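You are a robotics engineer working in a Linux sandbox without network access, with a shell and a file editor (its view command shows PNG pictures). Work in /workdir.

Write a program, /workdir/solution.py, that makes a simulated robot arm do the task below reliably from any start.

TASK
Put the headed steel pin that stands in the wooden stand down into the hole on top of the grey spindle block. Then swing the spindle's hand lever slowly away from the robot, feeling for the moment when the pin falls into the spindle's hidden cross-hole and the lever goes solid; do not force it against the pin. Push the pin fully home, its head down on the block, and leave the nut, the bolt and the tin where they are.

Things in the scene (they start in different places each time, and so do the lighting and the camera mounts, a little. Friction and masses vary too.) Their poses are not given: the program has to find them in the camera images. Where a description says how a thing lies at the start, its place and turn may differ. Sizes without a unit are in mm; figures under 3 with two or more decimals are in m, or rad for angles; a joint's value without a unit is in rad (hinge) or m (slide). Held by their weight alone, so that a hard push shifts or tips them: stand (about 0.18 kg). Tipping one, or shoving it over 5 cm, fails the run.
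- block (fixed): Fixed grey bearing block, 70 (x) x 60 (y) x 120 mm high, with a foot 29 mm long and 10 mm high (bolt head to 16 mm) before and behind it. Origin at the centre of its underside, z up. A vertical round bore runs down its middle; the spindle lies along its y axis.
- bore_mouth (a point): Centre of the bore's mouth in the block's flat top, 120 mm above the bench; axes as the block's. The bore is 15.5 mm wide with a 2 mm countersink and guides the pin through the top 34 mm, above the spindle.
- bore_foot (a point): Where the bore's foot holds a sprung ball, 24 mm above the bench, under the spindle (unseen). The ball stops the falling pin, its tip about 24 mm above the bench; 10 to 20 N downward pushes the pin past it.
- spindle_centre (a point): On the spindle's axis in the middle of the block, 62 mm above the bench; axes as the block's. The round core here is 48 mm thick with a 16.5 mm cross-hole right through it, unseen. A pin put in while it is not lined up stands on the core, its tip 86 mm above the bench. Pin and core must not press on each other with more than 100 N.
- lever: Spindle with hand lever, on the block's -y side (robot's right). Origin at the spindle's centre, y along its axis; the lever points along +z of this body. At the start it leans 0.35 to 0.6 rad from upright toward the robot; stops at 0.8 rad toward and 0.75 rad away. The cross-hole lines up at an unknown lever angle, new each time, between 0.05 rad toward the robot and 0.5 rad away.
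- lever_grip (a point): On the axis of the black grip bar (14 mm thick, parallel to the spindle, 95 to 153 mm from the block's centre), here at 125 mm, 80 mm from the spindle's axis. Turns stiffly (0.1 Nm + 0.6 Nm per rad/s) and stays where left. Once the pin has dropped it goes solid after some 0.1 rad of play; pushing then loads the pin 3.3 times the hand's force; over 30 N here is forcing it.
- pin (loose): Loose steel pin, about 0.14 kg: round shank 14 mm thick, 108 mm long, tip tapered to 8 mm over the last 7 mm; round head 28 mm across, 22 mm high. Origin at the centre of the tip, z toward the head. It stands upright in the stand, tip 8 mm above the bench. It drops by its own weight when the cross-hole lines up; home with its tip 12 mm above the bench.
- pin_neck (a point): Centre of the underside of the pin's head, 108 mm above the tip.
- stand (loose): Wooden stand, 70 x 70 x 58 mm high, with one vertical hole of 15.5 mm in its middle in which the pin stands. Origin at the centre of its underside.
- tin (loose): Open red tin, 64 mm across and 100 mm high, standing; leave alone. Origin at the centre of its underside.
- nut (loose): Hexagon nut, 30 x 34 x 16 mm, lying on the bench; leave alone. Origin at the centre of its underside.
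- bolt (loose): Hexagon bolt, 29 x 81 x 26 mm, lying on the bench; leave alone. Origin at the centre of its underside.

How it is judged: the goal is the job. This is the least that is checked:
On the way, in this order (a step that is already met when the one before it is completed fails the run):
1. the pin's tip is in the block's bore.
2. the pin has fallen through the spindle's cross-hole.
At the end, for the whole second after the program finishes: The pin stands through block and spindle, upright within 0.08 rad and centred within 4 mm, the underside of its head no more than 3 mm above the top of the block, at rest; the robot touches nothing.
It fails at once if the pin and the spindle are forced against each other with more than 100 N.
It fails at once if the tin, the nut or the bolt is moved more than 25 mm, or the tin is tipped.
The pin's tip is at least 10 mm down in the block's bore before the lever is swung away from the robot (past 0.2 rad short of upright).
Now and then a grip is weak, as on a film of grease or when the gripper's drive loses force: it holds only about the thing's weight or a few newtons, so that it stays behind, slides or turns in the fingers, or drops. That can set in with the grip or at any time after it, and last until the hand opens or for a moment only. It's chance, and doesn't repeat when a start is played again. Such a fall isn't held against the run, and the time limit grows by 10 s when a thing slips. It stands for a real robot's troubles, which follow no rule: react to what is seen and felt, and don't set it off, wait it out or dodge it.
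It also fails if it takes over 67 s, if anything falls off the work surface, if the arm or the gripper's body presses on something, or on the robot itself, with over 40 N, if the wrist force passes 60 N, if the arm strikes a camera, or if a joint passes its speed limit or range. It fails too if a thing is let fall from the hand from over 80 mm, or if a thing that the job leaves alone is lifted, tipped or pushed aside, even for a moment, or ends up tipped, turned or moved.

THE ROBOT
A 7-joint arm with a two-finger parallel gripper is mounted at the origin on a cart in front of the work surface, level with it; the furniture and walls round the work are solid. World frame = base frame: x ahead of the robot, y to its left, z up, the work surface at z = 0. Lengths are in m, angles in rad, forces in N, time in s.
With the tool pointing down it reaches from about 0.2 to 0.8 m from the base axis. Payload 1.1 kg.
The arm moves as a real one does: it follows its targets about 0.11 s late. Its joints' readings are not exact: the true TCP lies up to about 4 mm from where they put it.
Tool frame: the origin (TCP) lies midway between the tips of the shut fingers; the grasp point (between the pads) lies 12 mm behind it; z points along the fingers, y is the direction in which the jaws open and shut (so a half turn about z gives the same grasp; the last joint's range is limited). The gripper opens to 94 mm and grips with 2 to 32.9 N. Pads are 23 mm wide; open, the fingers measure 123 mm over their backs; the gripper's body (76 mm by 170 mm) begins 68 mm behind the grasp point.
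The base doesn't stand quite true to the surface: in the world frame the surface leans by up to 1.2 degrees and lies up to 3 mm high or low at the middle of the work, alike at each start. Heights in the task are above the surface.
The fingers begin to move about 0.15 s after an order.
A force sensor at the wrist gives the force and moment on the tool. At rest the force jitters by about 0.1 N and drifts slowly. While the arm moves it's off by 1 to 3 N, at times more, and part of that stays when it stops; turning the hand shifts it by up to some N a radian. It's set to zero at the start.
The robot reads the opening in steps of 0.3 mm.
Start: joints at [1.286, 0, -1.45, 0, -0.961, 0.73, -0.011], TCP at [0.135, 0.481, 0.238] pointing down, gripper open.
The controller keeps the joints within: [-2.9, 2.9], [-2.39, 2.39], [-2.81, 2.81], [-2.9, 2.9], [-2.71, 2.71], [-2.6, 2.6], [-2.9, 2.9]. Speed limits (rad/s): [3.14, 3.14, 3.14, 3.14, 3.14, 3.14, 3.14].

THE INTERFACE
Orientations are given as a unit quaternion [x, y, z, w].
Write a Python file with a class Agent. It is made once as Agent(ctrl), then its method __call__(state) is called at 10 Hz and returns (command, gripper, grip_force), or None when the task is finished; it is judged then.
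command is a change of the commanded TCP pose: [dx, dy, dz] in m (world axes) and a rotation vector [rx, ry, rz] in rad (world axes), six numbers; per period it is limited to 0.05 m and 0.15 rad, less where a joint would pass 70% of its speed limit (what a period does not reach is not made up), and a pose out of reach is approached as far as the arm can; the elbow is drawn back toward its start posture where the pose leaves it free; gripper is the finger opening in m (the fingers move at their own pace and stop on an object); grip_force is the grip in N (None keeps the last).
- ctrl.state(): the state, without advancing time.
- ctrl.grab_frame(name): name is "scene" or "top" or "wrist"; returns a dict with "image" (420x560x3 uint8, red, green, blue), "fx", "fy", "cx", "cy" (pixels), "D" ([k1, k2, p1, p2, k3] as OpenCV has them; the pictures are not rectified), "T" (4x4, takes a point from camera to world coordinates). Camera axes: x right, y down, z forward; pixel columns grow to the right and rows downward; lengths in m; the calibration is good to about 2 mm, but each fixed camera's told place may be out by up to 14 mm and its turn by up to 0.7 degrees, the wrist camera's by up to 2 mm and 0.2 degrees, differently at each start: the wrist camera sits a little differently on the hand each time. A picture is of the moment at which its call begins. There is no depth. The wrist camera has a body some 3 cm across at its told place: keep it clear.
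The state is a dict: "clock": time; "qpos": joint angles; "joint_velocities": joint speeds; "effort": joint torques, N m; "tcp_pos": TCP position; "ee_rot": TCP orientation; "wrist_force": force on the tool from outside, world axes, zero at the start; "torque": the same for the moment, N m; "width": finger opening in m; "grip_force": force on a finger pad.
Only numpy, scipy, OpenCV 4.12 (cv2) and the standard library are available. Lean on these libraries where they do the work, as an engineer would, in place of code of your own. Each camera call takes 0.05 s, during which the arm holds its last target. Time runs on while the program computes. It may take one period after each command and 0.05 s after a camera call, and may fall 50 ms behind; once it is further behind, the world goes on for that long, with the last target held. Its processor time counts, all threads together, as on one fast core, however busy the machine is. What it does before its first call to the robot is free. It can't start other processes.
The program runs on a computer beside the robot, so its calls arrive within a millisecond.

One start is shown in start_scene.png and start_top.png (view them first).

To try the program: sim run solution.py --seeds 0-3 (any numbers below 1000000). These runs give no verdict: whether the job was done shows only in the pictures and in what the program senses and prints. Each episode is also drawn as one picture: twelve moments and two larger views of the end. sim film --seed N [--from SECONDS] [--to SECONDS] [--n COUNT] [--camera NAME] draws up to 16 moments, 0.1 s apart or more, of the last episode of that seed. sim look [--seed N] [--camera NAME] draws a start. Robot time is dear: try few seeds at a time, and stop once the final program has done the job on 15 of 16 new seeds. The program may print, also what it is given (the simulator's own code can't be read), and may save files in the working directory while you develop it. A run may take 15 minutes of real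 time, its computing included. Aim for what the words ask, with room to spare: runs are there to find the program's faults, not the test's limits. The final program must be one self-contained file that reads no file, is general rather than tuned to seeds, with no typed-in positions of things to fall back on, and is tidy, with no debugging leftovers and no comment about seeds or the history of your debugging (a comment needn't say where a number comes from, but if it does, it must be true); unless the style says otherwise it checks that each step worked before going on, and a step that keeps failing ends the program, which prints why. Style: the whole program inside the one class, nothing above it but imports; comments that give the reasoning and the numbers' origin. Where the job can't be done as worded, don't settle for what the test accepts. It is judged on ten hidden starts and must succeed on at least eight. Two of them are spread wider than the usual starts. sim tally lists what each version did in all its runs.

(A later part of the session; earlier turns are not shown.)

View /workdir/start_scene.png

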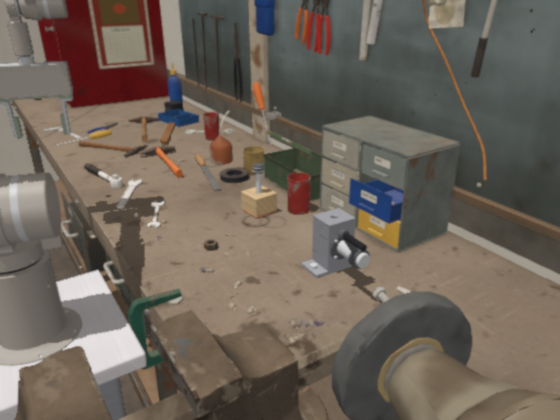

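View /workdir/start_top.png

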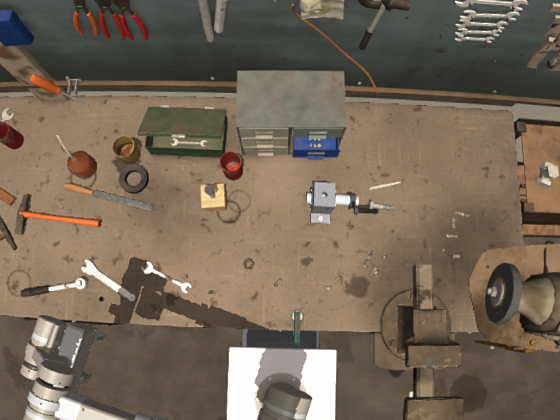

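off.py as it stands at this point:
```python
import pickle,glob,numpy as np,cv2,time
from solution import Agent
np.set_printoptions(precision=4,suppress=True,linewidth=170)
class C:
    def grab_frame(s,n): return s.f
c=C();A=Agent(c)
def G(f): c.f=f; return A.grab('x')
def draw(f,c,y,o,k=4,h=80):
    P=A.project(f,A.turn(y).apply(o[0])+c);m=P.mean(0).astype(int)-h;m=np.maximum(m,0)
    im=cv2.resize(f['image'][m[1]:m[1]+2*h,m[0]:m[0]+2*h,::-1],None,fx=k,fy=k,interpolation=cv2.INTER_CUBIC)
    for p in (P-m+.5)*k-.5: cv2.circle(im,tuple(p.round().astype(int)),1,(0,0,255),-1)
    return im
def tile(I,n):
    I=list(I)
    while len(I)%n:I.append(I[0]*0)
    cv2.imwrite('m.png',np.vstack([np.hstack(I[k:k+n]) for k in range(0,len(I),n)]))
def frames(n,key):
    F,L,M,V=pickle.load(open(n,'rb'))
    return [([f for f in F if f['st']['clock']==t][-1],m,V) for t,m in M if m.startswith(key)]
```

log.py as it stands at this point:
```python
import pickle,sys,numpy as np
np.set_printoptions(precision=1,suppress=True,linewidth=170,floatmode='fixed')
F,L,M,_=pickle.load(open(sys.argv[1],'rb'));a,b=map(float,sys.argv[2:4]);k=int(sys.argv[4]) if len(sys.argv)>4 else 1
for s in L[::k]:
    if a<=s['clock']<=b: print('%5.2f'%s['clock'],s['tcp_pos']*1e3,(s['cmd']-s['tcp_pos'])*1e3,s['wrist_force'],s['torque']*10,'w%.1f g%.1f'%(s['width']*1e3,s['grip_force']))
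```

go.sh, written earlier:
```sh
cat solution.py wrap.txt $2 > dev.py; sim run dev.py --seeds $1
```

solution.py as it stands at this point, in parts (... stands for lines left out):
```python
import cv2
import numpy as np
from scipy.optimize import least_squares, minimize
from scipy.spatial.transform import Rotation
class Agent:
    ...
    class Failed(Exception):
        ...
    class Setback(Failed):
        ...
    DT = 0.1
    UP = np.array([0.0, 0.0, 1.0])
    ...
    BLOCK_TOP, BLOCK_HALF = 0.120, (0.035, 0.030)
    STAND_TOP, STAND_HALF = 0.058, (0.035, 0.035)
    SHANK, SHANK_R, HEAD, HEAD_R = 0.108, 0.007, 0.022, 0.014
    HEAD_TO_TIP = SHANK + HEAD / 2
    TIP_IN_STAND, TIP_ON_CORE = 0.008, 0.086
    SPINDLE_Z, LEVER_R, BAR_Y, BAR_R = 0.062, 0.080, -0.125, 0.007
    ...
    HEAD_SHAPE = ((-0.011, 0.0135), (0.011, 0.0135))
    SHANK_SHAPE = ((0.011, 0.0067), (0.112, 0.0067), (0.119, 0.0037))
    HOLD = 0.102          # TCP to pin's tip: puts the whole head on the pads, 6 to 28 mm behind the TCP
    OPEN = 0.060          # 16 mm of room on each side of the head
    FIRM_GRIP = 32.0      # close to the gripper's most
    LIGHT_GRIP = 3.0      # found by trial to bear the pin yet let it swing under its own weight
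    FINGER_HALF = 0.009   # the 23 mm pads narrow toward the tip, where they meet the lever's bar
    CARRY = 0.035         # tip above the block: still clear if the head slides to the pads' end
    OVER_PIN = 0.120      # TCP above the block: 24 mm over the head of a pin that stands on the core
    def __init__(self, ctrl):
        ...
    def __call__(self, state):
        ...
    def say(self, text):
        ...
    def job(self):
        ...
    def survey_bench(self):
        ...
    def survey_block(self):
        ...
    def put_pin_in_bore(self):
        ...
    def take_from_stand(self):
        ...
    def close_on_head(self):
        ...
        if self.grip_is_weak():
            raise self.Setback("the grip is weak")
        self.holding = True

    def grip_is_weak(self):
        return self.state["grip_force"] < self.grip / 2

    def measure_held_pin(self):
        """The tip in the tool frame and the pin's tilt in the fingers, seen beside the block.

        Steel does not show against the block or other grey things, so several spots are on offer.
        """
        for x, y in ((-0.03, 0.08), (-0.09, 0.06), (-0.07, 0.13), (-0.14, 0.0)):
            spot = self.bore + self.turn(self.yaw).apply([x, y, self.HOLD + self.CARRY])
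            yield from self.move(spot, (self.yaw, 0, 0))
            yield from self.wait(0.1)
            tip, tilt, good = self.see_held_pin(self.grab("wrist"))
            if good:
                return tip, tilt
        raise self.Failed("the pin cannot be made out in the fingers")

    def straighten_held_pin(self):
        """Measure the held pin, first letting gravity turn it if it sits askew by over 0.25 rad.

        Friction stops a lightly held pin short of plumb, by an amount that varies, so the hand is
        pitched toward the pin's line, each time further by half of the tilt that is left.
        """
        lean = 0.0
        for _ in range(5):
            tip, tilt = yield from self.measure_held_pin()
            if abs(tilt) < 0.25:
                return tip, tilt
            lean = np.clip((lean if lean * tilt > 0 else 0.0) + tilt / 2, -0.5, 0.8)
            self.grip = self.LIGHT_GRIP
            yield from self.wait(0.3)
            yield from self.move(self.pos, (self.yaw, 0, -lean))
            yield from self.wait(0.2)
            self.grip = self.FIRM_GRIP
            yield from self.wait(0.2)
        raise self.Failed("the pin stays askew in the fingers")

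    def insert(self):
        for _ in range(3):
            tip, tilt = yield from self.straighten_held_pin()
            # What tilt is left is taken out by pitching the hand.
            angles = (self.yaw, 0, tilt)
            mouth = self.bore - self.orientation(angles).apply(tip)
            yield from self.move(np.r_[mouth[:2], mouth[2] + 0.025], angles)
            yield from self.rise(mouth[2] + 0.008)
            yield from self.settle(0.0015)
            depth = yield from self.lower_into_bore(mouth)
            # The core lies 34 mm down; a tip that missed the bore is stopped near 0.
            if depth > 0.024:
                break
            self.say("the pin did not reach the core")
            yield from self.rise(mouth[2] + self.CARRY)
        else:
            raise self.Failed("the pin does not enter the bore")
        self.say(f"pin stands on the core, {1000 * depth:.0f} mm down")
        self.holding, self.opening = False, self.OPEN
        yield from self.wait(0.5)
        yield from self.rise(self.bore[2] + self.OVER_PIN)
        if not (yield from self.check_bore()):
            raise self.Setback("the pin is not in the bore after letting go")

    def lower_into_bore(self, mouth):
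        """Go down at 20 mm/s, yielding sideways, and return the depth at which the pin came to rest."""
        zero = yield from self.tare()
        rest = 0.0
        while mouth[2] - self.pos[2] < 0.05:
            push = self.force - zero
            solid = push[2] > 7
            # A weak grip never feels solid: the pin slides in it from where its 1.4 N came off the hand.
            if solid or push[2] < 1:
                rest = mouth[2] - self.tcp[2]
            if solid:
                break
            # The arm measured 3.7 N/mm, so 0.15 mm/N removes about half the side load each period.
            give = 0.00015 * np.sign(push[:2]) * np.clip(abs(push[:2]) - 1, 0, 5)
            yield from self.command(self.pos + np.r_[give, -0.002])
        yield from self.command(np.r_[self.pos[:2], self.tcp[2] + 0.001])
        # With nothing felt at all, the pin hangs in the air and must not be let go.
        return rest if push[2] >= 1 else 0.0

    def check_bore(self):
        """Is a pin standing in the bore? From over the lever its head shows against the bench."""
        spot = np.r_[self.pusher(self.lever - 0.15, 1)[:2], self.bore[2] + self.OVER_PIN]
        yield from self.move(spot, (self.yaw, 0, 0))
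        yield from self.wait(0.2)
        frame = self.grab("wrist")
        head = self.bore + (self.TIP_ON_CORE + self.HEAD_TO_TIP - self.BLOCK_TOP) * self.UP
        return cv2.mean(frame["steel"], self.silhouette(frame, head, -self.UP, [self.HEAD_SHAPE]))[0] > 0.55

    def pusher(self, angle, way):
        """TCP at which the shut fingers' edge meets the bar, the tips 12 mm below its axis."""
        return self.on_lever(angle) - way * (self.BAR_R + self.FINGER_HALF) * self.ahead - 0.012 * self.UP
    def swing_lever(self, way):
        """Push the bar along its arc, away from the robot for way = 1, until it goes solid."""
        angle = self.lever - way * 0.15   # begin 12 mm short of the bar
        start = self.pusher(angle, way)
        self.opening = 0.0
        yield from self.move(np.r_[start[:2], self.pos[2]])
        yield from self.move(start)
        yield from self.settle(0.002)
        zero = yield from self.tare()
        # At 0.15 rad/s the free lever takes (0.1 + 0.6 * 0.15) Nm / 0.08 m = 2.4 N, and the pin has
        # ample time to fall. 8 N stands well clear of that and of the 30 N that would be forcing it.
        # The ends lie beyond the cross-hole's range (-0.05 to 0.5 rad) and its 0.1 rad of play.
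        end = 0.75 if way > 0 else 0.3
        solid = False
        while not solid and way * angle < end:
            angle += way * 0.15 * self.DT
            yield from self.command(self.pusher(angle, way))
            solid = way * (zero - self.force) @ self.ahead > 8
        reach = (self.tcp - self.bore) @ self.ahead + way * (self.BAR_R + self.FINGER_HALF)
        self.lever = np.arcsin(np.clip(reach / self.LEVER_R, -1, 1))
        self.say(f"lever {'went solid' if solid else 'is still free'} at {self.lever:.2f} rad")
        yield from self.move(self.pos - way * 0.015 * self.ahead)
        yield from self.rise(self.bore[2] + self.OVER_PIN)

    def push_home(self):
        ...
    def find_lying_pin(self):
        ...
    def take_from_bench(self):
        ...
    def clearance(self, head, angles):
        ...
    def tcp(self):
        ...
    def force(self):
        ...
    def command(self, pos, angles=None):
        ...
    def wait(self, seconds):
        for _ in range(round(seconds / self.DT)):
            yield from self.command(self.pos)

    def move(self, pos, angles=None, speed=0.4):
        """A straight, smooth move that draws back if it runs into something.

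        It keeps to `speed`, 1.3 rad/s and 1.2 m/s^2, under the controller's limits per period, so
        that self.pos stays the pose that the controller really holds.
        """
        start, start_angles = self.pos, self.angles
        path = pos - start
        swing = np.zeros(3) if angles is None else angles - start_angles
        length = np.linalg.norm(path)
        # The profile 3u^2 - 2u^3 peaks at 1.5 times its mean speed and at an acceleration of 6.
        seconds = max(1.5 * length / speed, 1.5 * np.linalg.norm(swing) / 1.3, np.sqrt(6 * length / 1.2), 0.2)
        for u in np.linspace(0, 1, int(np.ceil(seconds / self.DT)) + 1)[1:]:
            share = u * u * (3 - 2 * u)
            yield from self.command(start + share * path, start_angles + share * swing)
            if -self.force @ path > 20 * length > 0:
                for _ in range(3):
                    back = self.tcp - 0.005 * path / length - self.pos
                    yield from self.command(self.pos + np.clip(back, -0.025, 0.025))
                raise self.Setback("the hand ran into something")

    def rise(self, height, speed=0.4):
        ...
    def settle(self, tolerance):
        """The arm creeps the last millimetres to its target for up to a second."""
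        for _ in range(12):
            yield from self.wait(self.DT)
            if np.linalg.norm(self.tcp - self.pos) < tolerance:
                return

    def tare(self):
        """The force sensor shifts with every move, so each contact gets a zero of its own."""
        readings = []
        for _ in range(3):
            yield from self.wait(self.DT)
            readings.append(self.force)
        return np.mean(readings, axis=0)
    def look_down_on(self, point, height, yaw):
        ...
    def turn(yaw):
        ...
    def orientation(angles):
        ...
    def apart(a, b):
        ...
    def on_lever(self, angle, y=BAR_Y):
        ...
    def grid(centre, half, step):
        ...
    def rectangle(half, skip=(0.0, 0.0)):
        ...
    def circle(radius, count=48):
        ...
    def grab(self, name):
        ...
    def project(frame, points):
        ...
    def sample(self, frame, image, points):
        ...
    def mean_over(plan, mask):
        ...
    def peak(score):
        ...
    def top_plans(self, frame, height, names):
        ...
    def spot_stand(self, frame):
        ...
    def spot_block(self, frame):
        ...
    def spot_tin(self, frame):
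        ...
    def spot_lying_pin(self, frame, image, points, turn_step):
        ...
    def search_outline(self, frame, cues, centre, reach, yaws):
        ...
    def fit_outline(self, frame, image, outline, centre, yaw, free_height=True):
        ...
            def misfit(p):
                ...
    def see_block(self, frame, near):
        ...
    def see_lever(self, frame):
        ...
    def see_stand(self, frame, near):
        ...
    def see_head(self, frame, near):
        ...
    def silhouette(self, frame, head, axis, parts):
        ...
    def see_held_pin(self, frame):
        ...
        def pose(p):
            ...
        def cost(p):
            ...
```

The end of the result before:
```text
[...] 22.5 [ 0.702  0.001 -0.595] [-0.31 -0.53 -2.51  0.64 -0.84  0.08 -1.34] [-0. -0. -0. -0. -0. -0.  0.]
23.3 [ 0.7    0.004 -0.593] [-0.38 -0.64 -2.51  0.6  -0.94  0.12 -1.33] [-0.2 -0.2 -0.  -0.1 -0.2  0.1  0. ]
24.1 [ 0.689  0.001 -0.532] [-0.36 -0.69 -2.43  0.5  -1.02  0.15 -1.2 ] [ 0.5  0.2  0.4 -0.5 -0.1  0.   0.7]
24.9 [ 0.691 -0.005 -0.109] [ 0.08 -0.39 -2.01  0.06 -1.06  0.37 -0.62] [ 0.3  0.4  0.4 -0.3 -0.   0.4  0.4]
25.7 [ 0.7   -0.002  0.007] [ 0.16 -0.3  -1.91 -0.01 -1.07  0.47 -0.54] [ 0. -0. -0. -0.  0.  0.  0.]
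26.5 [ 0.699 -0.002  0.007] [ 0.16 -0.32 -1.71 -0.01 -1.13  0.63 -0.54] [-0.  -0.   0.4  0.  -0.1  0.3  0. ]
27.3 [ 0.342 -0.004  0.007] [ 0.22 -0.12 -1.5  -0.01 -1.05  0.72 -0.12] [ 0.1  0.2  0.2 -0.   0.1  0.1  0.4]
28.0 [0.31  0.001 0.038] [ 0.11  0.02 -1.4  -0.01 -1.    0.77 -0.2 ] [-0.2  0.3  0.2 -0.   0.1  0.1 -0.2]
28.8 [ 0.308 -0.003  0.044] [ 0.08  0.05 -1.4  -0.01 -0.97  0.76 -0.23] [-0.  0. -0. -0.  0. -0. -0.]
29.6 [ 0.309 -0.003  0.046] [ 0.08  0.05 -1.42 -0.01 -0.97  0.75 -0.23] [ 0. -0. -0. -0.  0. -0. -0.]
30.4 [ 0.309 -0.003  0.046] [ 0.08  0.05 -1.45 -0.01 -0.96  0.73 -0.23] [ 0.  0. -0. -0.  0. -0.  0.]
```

```bash
cd /workdir; python3 - <<'E'
s=open('solution.py').read()
a=s.index('    def measure_held_pin');b=s.index('    def straighten_held_pin')
s=s[:a]+'''    def measure_held_pin(self):
        """The tip in the tool frame and the pin's tilt in the fingers.

        Steel does not show against the block or other grey things, so if it cannot be seen from
        where the hand is, spots beside the block are tried.
        """
        offsets = ((-0.04, 0.09), (-0.09, 0.06), (-0.07, 0.14), (-0.14, 0.0))
        spots = [self.bore + self.turn(self.yaw).apply([x, y, self.HOLD + self.CARRY]) for x, y in offsets]
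        if self.apart(self.pos, self.bore) > 0.08:
            spots.insert(0, self.pos)
        for spot in spots:
            yield from self.move(spot, (self.yaw, 0, 0))
            tip, tilt, good = self.see_held_pin(self.grab("wrist"))
            if good:
                return tip, tilt
        raise self.Failed("the pin cannot be made out in the fingers")

'''+s[b:]
a=s.index('    def insert(self)');b=s.index('    def check_bore')
s=s[:a]+'''    def insert(self):
        reach = None
        for _ in range(3):
            tip, tilt = yield from self.straighten_held_pin()
            if reach is not None:
                # One camera cannot tell where along its line of sight the tip is, but the last touch can.
                eye = self.camera_on_hand[:3, 3]
                tip = eye + (tip - eye) * (reach - eye[2]) / (tip[2] - eye[2])
            # What tilt is left is taken out by pitching the hand.
            angles = (self.yaw, 0, tilt)
            mouth = self.bore - self.orientation(angles).apply(tip)
            yield from self.move(np.r_[mouth[:2], self.pos[2]], angles)
            yield from self.settle(0.003)
            depth = yield from self.lower_into_bore(mouth)
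            # A tip that missed is stopped on top, one in the bore 34 mm lower. However the head sits on
            # the pads, the tip reaches at most 128 mm beyond the TCP, so under 94 mm it is in the bore.
            if depth > 0.008 and mouth[2] - depth - self.bore[2] < 0.094:
                break
            self.say("the pin did not reach the core")
            reach = tip[2] - depth if abs(depth) < 0.025 else None
            yield from self.rise(self.bore[2] + self.HOLD + self.CARRY)
        else:
            raise self.Failed("the pin does not enter the bore")
        self.say(f"pin stands on the core, {1000 * depth:.0f} mm down")
        self.holding, self.opening = False, self.OPEN
        yield from self.wait(0.5)
        yield from self.rise(self.bore[2] + self.OVER_PIN)
        if not (yield from self.check_bore()):
            raise self.Setback("the pin is not in the bore after letting go")

    def lower_into_bore(self, mouth):
        """Go down at 25 mm/s, yielding sideways; returns the depth at which the pin came to rest."""
        zero = yield from self.tare()
        rest = -np.inf
        while mouth[2] - self.pos[2] < 0.05:
            push = self.force - zero
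            solid = push[2] > 6
            # A weak grip never feels solid: the pin slides in it from where its 1.4 N came off the hand.
            if solid or push[2] < 1:
                rest = mouth[2] - self.tcp[2]
            if solid:
                break
            # The arm measured 3.7 N/mm, so 0.15 mm/N removes about half the side load each period.
            give = 0.00015 * np.sign(push[:2]) * np.clip(abs(push[:2]) - 1, 0, 5)
            yield from self.command(self.pos + np.r_[give, -0.0025])
        yield from self.command(np.r_[self.pos[:2], self.tcp[2] + 0.001])
        # With nothing felt at all, the pin hangs in the air and must not be let go.
        return rest if push[2] >= 1 else -np.inf

'''+s[b:]
s=s.replace('''        It keeps to `speed`, 1.3 rad/s and 1.2 m/s^2, under the controller's limits per period, so
        that self.pos stays the pose that the controller really holds.
''','''        It keeps to `speed`, 1.2 m/s^2, 1.3 rad/s of yaw and 0.8 rad/s of lean, which as a rule is
        within the controller's limits per period, so that self.pos is the pose it really holds.
''')
s=s.replace('''        seconds = max(1.5 * length / speed, 1.5 * np.linalg.norm(swing) / 1.3, np.sqrt(6 * length / 1.2), 0.2)
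''','''        turning = np.linalg.norm(swing / [1.3, 0.8, 0.8])
        seconds = max(1.5 * length / speed, 1.5 * turning, np.sqrt(6 * length / 1.2), self.DT)
''')
s=s.replace('''        for _ in range(12):
            yield from self.wait(self.DT)
            if np.linalg.norm(self.tcp - self.pos) < tolerance:
                return
''','''        for _ in range(12):
            yield from self.wait(self.DT)
            actual = Rotation.from_quat(self.state["ee_rot"])
            miss, twist = np.linalg.norm(self.tcp - self.pos), (actual * self.rot.inv()).magnitude()
            if miss < tolerance and twist < 0.015:
                return
        if miss > 0.003 or twist > 0.015:
            # The controller has cut a command short, and does not make that up by itself.
            goal, self.pos, self.rot = self.pos, self.tcp, actual
            yield from self.move(goal)
            yield from self.wait(0.5)
''')
open('solution.py','w').write(s)
E
sh go.sh 8-11
```

```text
seed 8: ran (32.55 s, 1.05 s of it while the program computed)
  peaks (forces smoothed over 0.04 s; joint_speed as a share of its limit): {'wrist_N': 34.11, 'joint_speed': 0.33}
  printed:
    [  3.0 s] bore at [ 0.583 -0.075  0.125], yaw 0.01, lever at -0.37 rad
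    [  8.8 s] held [0.0014 0.001  0.1021] -0.012 True
    [ 13.4 s] pin stands on the core, 32 mm down
    [ 22.8 s] lever went solid at 0.31 rad
    [ 30.1 s] pin is home: 31 N at -1.2 mm from the expected height
    d/r_258119.pkl
seed 9: ran (32.4 s, 1.7 s of it while the program computed)
  peaks (forces smoothed over 0.04 s; joint_speed as a share of its limit): {'wrist_N': 30.87, 'joint_speed': 0.31}
  printed:
    [  3.7 s] bore at [0.492 0.084 0.127], yaw 0.24, lever at -0.39 rad
    [  9.9 s] held [0.0023 0.0005 0.1065] -0.019 True
    [ 14.7 s] pin stands on the core, 37 mm down
    [ 22.7 s] lever went solid at 0.08 rad
    [ 30.0 s] pin is home: 28 N at -1.5 mm from the expected height
    d/r_262091.pkl
seed 10: ran (34.88 s, 0.88 s of it while the program computed)
  peaks (forces smoothed over 0.04 s; joint_speed as a share of its limit): {'wrist_N': 32.0, 'joint_speed': 0.37}
  printed:
    [  3.0 s] bore at [ 0.501 -0.121  0.122], yaw -0.11, lever at -0.44 rad
    [  8.7 s] held [0.0016 0.0013 0.1037] -0.013 True
    [ 13.9 s] pin stands on the core, 32 mm down
    [ 25.3 s] lever went solid at 0.53 rad
    [ 32.5 s] pin is home: 29 N at +0.0 mm from the expected height
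    d/r_272644.pkl
seed 11: ran (33.47 s, 1.07 s of it while the program computed)
  peaks (forces smoothed over 0.04 s; joint_speed as a share of its limit): {'wrist_N': 33.08, 'joint_speed': 0.31}
  printed:
    [  2.4 s] bore at [0.538 0.101 0.127], yaw 0.29, lever at -0.52 rad
    [  7.6 s] held [0.0008 0.0009 0.1032] -0.007 True
    [ 11.7 s] pin stands on the core, 33 mm down
    [ 23.8 s] lever went solid at 0.56 rad
    [ 31.1 s] pin is home: 30 N at -0.6 mm from the expected height
    d/r_255972.pkl
seed 8 drawn, picture: /workdir/pics/film_19_8.png
seed 9 drawn, picture: /workdir/pics/film_19_9.png
seed 10 drawn, picture: /workdir/pics/film_19_10.png
seed 11 drawn, picture: /workdir/pics/film_19_11.png
4 run
```

```bash
cd /workdir; cat > stat.py.txt <<'E'
E
rm stat.py.txt; cat > st.py <<'E'
from off import *
import sys
I=[]
for n in sys.argv[1:]:
    F,L,M,V=pickle.load(open(n,'rb'))
    t=np.array([s['clock'] for s in L]);f=np.array([s['wrist_force'] for s in L]);p=np.array([s['tcp_pos'] for s in L]);w=np.array([s['width'] for s in L]);g=np.array([s['grip_force'] for s in L])
    T=lambda k:([a for a,m in M if m.startswith(k)] or [np.nan])[-1]
    tc,tl,th=T('pin stands'),T('lever'),T('pin is')
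    if np.isnan(th+tc): print(n,'incomplete');continue
    z=f[np.searchsorted(t,tc-1.9)];k=(t>tc-1.9)&(t<tc-.3);side=np.linalg.norm((f[k]-z)[:,:2],axis=1).max();core=(f[(t>tc-.5)&(t<tc+.5)]-z)[:,2].max()
    z=f[np.searchsorted(t,tl+1.0)];k=(t>tl-4)&(t<tl-1);k2=(t>tl-1)&(t<tl+.6)
    free=np.abs((f[k]-z)[:,0]).max();pk=np.linalg.norm(f[k2]-z,axis=1).max()
    z=f[np.searchsorted(t,th+1.0)];k=(t>th-3.5)&(t<th+.1);zz=p[k,2];ff=(f[k]-z)[:,2];end=zz.min()
    first=zz[np.argmax(ff>1.2)]-end;ball=ff[zz>end+.002].max()
    hold=(w>.025)&(w<.03)&(t<tc)
    print(n,'side %.1f core %.1f | lever free %.1f peak %.1f | travel %.1f ball %.1f | min grip %.1f'%(side,core,free,pk,first*1e3,ball,np.sort(g[hold])[1]))
E
python3 st.py d/r_258119.pkl d/r_262091.pkl d/r_272644.pkl d/r_255972.pkl d/r_286267.pkl; python3 - <<'E'
import cv2,numpy as np
I=[cv2.imread(f'/workdir/pics/film_19_{s}.png')[675:] for s in (8,9,10,11)]
cv2.imwrite('/workdir/m.png',cv2.resize(np.vstack([np.hstack(I[:2]),np.hstack(I[2:])]),None,fx=.8,fy=.8))
E
```

View /workdir/m.png

```text
d/r_258119.pkl side 0.5 core 8.7 | lever free 5.1 peak 13.5 | travel 11.9 ball 4.1 | min grip 32.0
d/r_262091.pkl side 2.9 core 14.0 | lever free 4.3 peak 12.0 | travel 11.9 ball 3.6 | min grip 31.9
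d/r_272644.pkl side 0.7 core 13.0 | lever free 2.1 peak 11.5 | travel 11.7 ball 3.7 | min grip 32.0
d/r_255972.pkl side 4.2 core 8.6 | lever free 2.8 peak 11.5 | travel 11.1 ball 3.2 | min grip 31.9
d/r_286267.pkl side 1.3 core 11.0 | lever free 5.2 peak 13.9 | travel 12.2 ball 4.5 | min grip 32.0
```

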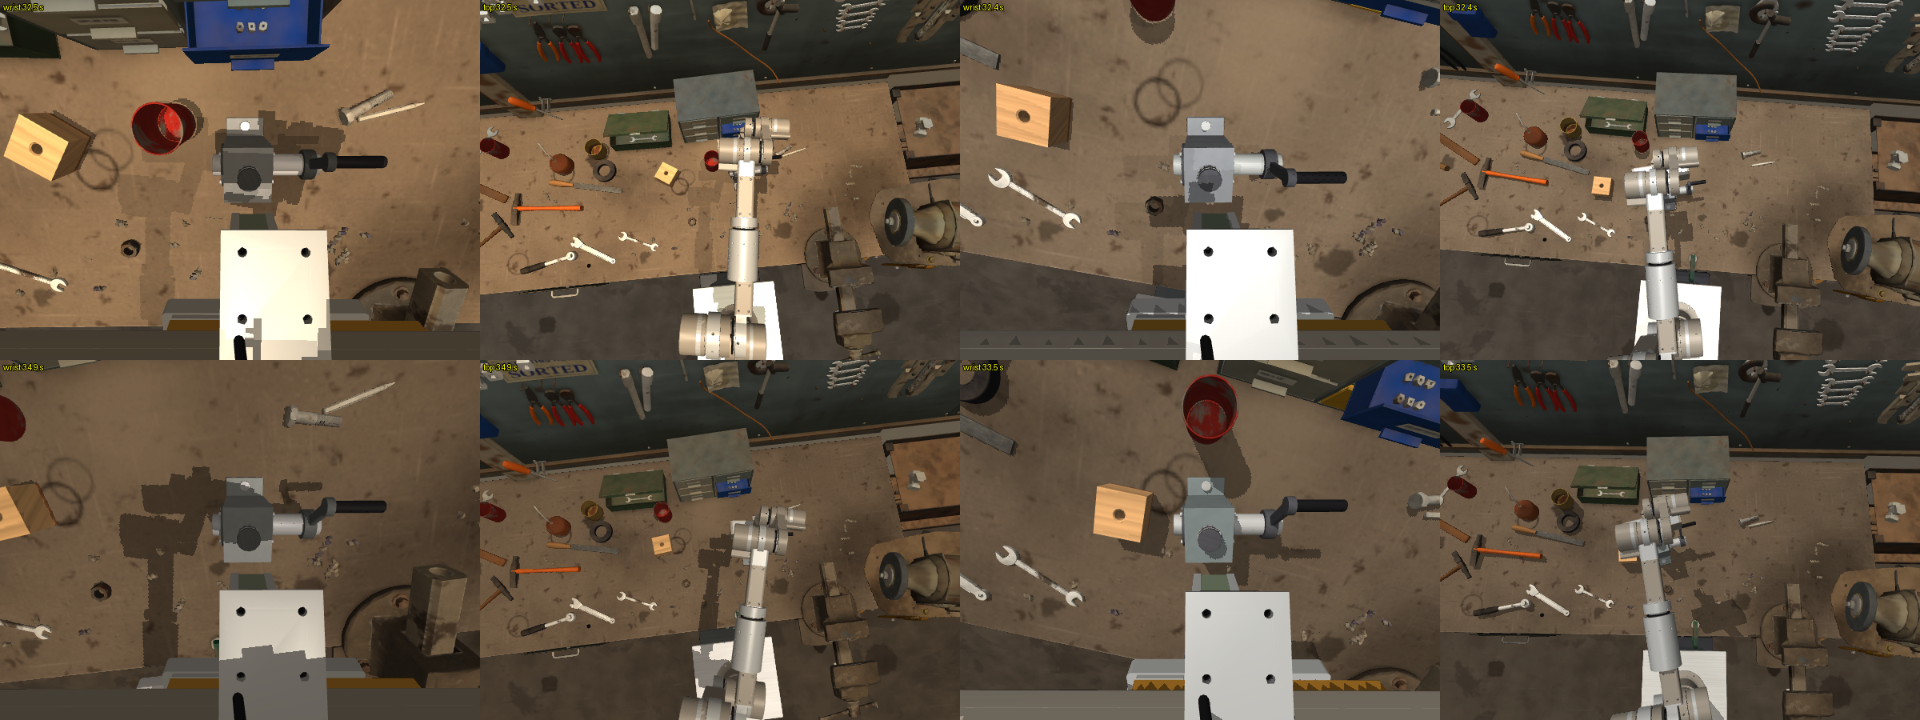

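```bash
cd /workdir; python3 - <<'E'
s=open('solution.py').read()
s=s.replace('''        # At 0.15 rad/s the free lever takes (0.1 + 0.6 * 0.15) Nm / 0.08 m = 2.4 N, and the pin has
        # ample time to fall. 8 N stands well clear of that and of the 30 N that would be forcing it.
''','''        # At 0.15 rad/s the pin has ample time to fall, and the free lever takes (0.1 + 0.6 * 0.15) Nm
        # / 0.08 m = 2.4 N, up to about 5 N as measured with the bar rubbing on the fingers. 10 N stands
        # well clear of that and of the 30 N that would be forcing it.
''').replace("self.ahead > 8","self.ahead > 10")
open('solution.py','w').write(s)
E
sh go.sh 12-15 drop.txt
```

```text
seed 12: ran (41.04 s, 1.49 s of it while the program computed)
  peaks (forces smoothed over 0.04 s; joint_speed as a share of its limit): {'wrist_N': 31.94, 'joint_speed': 0.32}
  printed:
    [  2.7 s] bore at [0.532 0.011 0.127], yaw -0.10, lever at -0.48 rad
    DROP 0.0 [0.5555 0.3169 0.2518]
    [  9.1 s] held [0.0008 0.0008 0.1113] -0.006 True
    [  9.4 s] the pin slipped out of the fingers
    [ 14.4 s] held [0.0012 0.0006 0.1048] -0.010 True
    [ 19.4 s] pin stands on the core, 38 mm down
    [ 30.7 s] lever went solid at 0.46 rad
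    [ 38.6 s] pin is home: 29 N at -2.2 mm from the expected height
    d/r_259800.pkl
seed 13: ran (67.15 s, 4.9 s of it while the program computed)
  peaks (forces smoothed over 0.04 s; joint_speed as a share of its limit): {'wrist_N': 31.06, 'joint_speed': 0.43}
  printed:
    [  4.2 s] bore at [ 0.593 -0.066  0.125], yaw -0.05, lever at -0.57 rad
    [ 10.0 s] held [ 0.0011 -0.0005  0.1036] -0.009 True
    DROP 0.51 [0.565  0.0787 0.2665]
    [ 11.5 s] the pin slipped out of the fingers
    [ 16.3 s] lying 0.69 [0.5437 0.1546 0.01  ] -1.34
    [ 19.6 s] lying 0.84 [0.5206 0.1438 0.0154] -1.25
    [ 21.4 s] lying 0.84 [0.5206 0.1438 0.0154] -1.25
    [ 21.4 s] pin lies at [0.521 0.144], taking it with the hand at [-1.25  0.    0.  ] rad
    [ 34.0 s] held [-0.095  -0.0006  0.0542] 0.924 True
    [ 36.5 s] held [-0.0476 -0.0006  0.0916] 0.411 True
    [ 39.9 s] held [-0.0471 -0.0006  0.0914] 0.407 True
    [ 43.6 s] held [ 0.0116 -0.0005  0.1008] -0.098 True
    [ 48.1 s] pin stands on the core, 31 mm down
    [ 57.4 s] lever went solid at 0.07 rad
    [ 64.8 s] pin is home: 28 N at -1.8 mm from the expected height
    d/r_283063.pkl
seed 14: stopped at 77.00 s: out of time (77.0 s, 8.59 s of it while the program computed)
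  peaks (forces smoothed over 0.04 s; joint_speed as a share of its limit): {'wrist_N': 33.18, 'joint_speed': 0.42}
  printed:
    [  3.6 s] bore at [0.455 0.087 0.126], yaw 0.23, lever at -0.46 rad
    [ 10.0 s] held [0.0012 0.0002 0.1009] -0.010 True
    DROP 0.72 [0.4665 0.1593 0.2676]
    [ 11.4 s] the pin slipped out of the fingers
    [ 15.7 s] lying 0.68 [0.3586 0.0595 0.01  ] -2.69
    [ 19.1 s] lying 0.58 [0.3572 0.0481 0.016 ] -2.65
    [ 20.7 s] lying 0.61 [0.3572 0.0481 0.016 ] -2.65
    [ 20.7 s] pin lies at [0.357 0.048], taking it with the hand at [-2.65  0.    0.3 ] rad
    [ 29.4 s] the grip is weak
    [ 35.8 s] lying 0.77 [0.3556 0.0595 0.01  ] -2.69
    [ 39.2 s] lying 0.60 [0.3527 0.0496 0.016 ] -2.65
    [ 41.0 s] lying 0.60 [0.3527 0.0496 0.016 ] -2.65
    [ 41.0 s] pin lies at [0.353 0.05 ], taking it with the hand at [-2.65  0.    0.3 ] rad
    [ 57.3 s] held [-0.1184  0.0043 -0.0153] 1.472 False
    [ 58.2 s] held [-0.0814  0.0002  0.066 ] 0.753 True
    [ 60.6 s] held [0.0044 0.0004 0.096 ] -0.037 True
    [ 64.5 s] pin stands on the core, 19 mm down
    d/r_257989.pkl
    d/r_257989.pkl
    [ 75.2 s] lever went solid at 0.39 rad
seed 15: ran (20.72 s, 4.47 s of it while the program computed)
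  peaks (forces smoothed over 0.04 s; joint_speed as a share of its limit): {'wrist_N': 2.84, 'joint_speed': 0.33}
  printed:
    [  2.5 s] bore at [0.564 0.08  0.127], yaw -0.02, lever at -0.50 rad
    [  7.9 s] held [0.0028 0.0015 0.1022] -0.024 True
    DROP 0.13 [0.4979 0.2111 0.2658]
    [  8.9 s] the pin slipped out of the fingers
    [ 13.3 s] lying 0.75 [0.5648 0.2567 0.01  ] -1.79
    [ 16.4 s] lying 0.82 [0.558  0.252  0.0175] -1.74
    [ 18.2 s] lying 0.80 [0.558  0.252  0.0175] -1.74
    [ 18.2 s] giving up: the fallen pin lies too close to something to be gripped
    d/r_267316.pkl
seed 12 drawn, picture: /workdir/pics/film_23_12.png
seed 13 drawn, picture: /workdir/pics/film_23_13.png
seed 14 drawn, picture: /workdir/pics/film_23_14.png
seed 15 drawn, picture: /workdir/pics/film_23_15.png
4 run
```

```bash
cd /workdir; python3 log.py d/r_257989.pkl 27.5 30 2; python3 log.py d/r_257989.pkl 50 65 4; python3 - <<'E'
from off import *
I=[]
for n,k in (('257989',[-4,-3,-2]),('267316',[-3,-2,-1])):
    F=pickle.load(open(f'd/r_{n}.pkl','rb'))[0];I+=[F[i]['image'][...,::-1] for i in k]
tile(I,3)
E
```

View /workdir/m.png

```text
27.52 [357.2  47.7  24.3] [ 0.1  0.4 -4.3] [0.7 0.4 0.1] [-0.8  1.5 -0.2] w44.1 g0.0
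27.73 [357.4  48.7  20.9] [ 0.7 -0.2 -3.7] [0.5 0.5 0.3] [-0.7  1.4 -0.0] w44.1 g0.0
27.93 [358.2  48.9  18.0] [ 0.6  0.0 -3.7] [0.4 0.2 0.2] [-0.7  1.4 -0.1] w44.1 g0.0
28.12 [359.0  49.3  15.1] [ 0.6  0.0 -3.7] [0.5 0.3 0.0] [-0.7  1.5 -0.2] w44.1 g0.0
28.32 [359.7  49.8  12.3] [ 0.6 -0.0 -3.7] [0.4 0.5 0.6] [-0.7  1.4 -0.1] w44.1 g0.0
28.52 [360.5  50.0   9.4] [ 0.6  0.2 -3.7] [0.6 0.5 0.2] [-0.6  1.5 -0.3] w44.1 g0.0
28.73 [361.0  50.5   7.3] [-0.8 -0.4  2.9] [-7.5 -4.9 25.0] [ 1.8 10.2  2.6] w44.1 g12.5
28.93 [361.0  50.6   7.7] [-0.7 -0.5  2.5] [-2.0 -3.7  5.8] [-5.4  4.6  0.1] w44.1 g3.0
29.12 [360.1  51.4   7.9] [ 0.2 -1.3  2.3] [ 0.9 -0.7  0.8] [-2.4  1.1 -0.4] w27.6 g33.1
29.32 [359.4  51.7   8.9] [ 0.9 -1.6  1.3] [ 0.0  2.0 -0.6] [1.1 2.7 0.0] w27.6 g17.9
29.52 [359.4  51.3   9.6] [ 0.9 -1.2  0.6] [ 0.5  0.6 -1.1] [-0.7  1.8 -0.1] w27.8 g8.6
29.73 [359.3  50.8   9.7] [ 0.9 -0.7  6.0] [ 0.8  0.6 -0.1] [-0.7  1.4 -0.2] w49.9 g0.0
29.93 [358.4  50.7  16.2] [ 1.8 -0.6 37.1] [ 0.2  0.5 -0.8] [-0.8  1.6 -0.2] w59.7 g0.0
50.09 [354.8  52.6  12.7] [-1.7 -2.6  7.0] [ 0.6  0.4 -1.0] [-0.7  1.8 -0.2] w27.8 g3.0
50.49 [349.7  49.9  33.2] [-4.1 -4.0 13.2] [ 1.0  0.5 -1.1] [-0.8  1.9 -0.2] w27.8 g3.0
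50.89 [342.6  44.5  59.6] [-2.6 -1.7  7.1] [ 0.8  0.4 -1.1] [-0.8  2.0 -0.3] w27.8 g3.0
51.29 [340.2  41.5  70.9] [-0.5  1.2  5.3] [ 0.3  0.6 -1.2] [-0.7  2.0 -0.0] w27.8 g3.0
51.69 [340.2  41.9  89.9] [-0.5  0.7 13.5] [ 0.5  0.9 -1.4] [-0.6  1.3 -0.1] w27.8 g3.0
52.09 [340.6  42.3 119.4] [-0.9  0.3 11.2] [ 0.5  0.1 -1.7] [-0.1  0.3 -0.1] w27.8 g3.0
52.49 [340.4  43.0 138.7] [-0.7 -0.4  0.3] [ 0.4  0.2 -1.2] [ 0.3 -0.4 -0.2] w27.8 g3.0
52.89 [339.3  43.0 139.9] [ 0.4 -0.4 -0.9] [ 0.3  0.2 -1.5] [ 0.2 -0.4 -0.1] w27.6 g32.0
53.29 [338.6  43.0 143.7] [ 1.1 -0.3 34.5] [-0.3  0.3 -2.1] [ 0.3 -0.1 -0.0] w27.6 g32.0
53.69 [341.2  43.2 222.0] [-1.5 -0.6 35.7] [ 0.1  0.4 -1.1] [ 0.2 -0.4 -0.1] w27.6 g32.0
54.09 [340.4  43.1 264.2] [-0.7 -0.5 -1.2] [ 0.5  0.4 -1.7] [ 0.2 -0.3 -0.2] w27.6 g32.0
54.49 [339.7  43.1 264.2] [-0.0 -0.4 -1.2] [ 0.1  0.1 -1.7] [ 0.4 -0.3 -0.2] w27.6 g32.0
54.89 [339.3  43.0 264.2] [ 0.4 -0.4 -1.2] [ 0.3  0.4 -1.4] [ 0.4 -0.3 -0.3] w27.6 g32.0
55.29 [339.1  42.5 264.2] [ 0.6  0.1 -1.2] [-0.1  0.3 -2.6] [ 0.5 -0.1 -0.1] w27.6 g32.0
55.69 [339.0  42.5 264.2] [ 0.7  0.2 -1.2] [-0.1 -0.0 -1.4] [ 0.3  0.0 -0.1] w27.6 g32.0
56.09 [338.9  42.5 264.2] [ 0.8  0.2 -1.2] [ 0.1  0.6 -1.9] [0.3 0.1 0.1] w27.6 g32.0
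56.49 [339.0  42.5 264.3] [ 0.7  0.2 -1.3] [ 0.3  0.5 -1.8] [0.2 0.3 0.1] w27.6 g32.0
56.89 [339.2  42.5 264.3] [ 0.5  0.1 -1.3] [-0.1  0.4 -1.3] [0.2 0.6 0.0] w27.6 g32.0
57.29 [340.0  42.6 265.0] [ 1.7  4.3 -2.0] [-0.1  0.3 -2.0] [0.1 0.3 0.0] w27.6 g32.0
57.74 [352.0  72.6 262.5] [20.4 41.8  0.5] [-1.2 -1.0 -1.7] [-0.2  0.5 -0.0] w27.6 g32.0
58.14 [386.0 147.1 262.2] [ 9.7 18.6  0.8] [ 0.2  0.8 -1.2] [ 0.4  0.0 -0.0] w27.6 g32.0
58.59 [395.5 165.6 264.0] [ 0.2  0.2 -1.0] [-0.3  0.2 -1.6] [ 0.0  0.4 -0.2] w27.8 g3.0
58.99 [397.0 168.8 264.3] [-1.3 -3.0 -1.3] [-0.3  0.1 -1.5] [-0.3  1.2  0.0] w27.8 g3.0
59.39 [395.2 168.2 265.4] [ 0.6 -2.5 -2.4] [-0.1  0.1 -2.0] [-0.8  3.4  0.1] w27.8 g3.0
59.79 [396.0 166.7 263.4] [-0.2 -0.9 -0.4] [ 0.2  0.5 -1.4] [-0.7  3.3  0.1] w27.3 g32.0
60.19 [395.6 168.1 264.2] [ 0.1 -2.3 -1.2] [-0.1 -0.1 -1.4] [-0.5  2.3  0.2] w27.3 g32.0
60.59 [397.0 168.2 262.9] [ 1.3 -5.8  0.1] [-0.2  0.6 -1.3] [ 0.3  0.2 -0.1] w27.3 g32.0
61.04 [412.3 141.2 263.8] [ 24.7 -29.3  -0.8] [-0.1 -0.2 -1.0] [0.3 0.1 0.1] w27.3 g32.0
61.44 [450.8  91.2 263.6] [ 5.2 -4.3 -0.6] [ 0.2 -0.4 -1.3] [-0.4 -0.1  0.1] w27.3 g32.0
61.84 [455.9  87.0 263.8] [ 0.2 -0.1 -3.3] [-0.2  0.3 -1.2] [0.0 0.3 0.0] w27.3 g32.0
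62.24 [457.9  87.4 259.2] [-1.8 -0.4 -8.7] [ 0.1  0.4 -1.5] [-0.0  0.5 -0.0] w27.3 g32.0
62.64 [456.4  87.1 246.7] [-0.4 -0.2 -6.2] [-0.2  0.2 -1.4] [ 0.1  0.4 -0.0] w27.3 g32.0
63.04 [456.3  87.1 236.5] [-0.3 -0.2 -6.0] [-0.4  0.2 -1.4] [0.1 0.4 0.0] w27.3 g32.0
63.44 [456.7  87.2 226.5] [-0.7 -0.2 -6.0] [ 0.7  0.0 -1.5] [-0.4 -2.4 -0.0] w27.3 g32.0
63.84 [456.6  87.1 216.5] [-0.3 -0.2 -6.0] [ 1.7 -0.0 -1.0] [-0.7 -3.7 -0.1] w27.3 g32.0
64.24 [456.9  87.2 206.5] [-0.1 -0.2 -6.0] [ 1.7  0.3 -0.9] [-0.6 -4.3 -0.2] w27.3 g32.0
64.64 [458.4  87.5 203.1] [-1.5 -0.5  1.0] [-0.2  0.1 13.2] [-0.4 -1.0 -0.1] w27.3 g32.0
```

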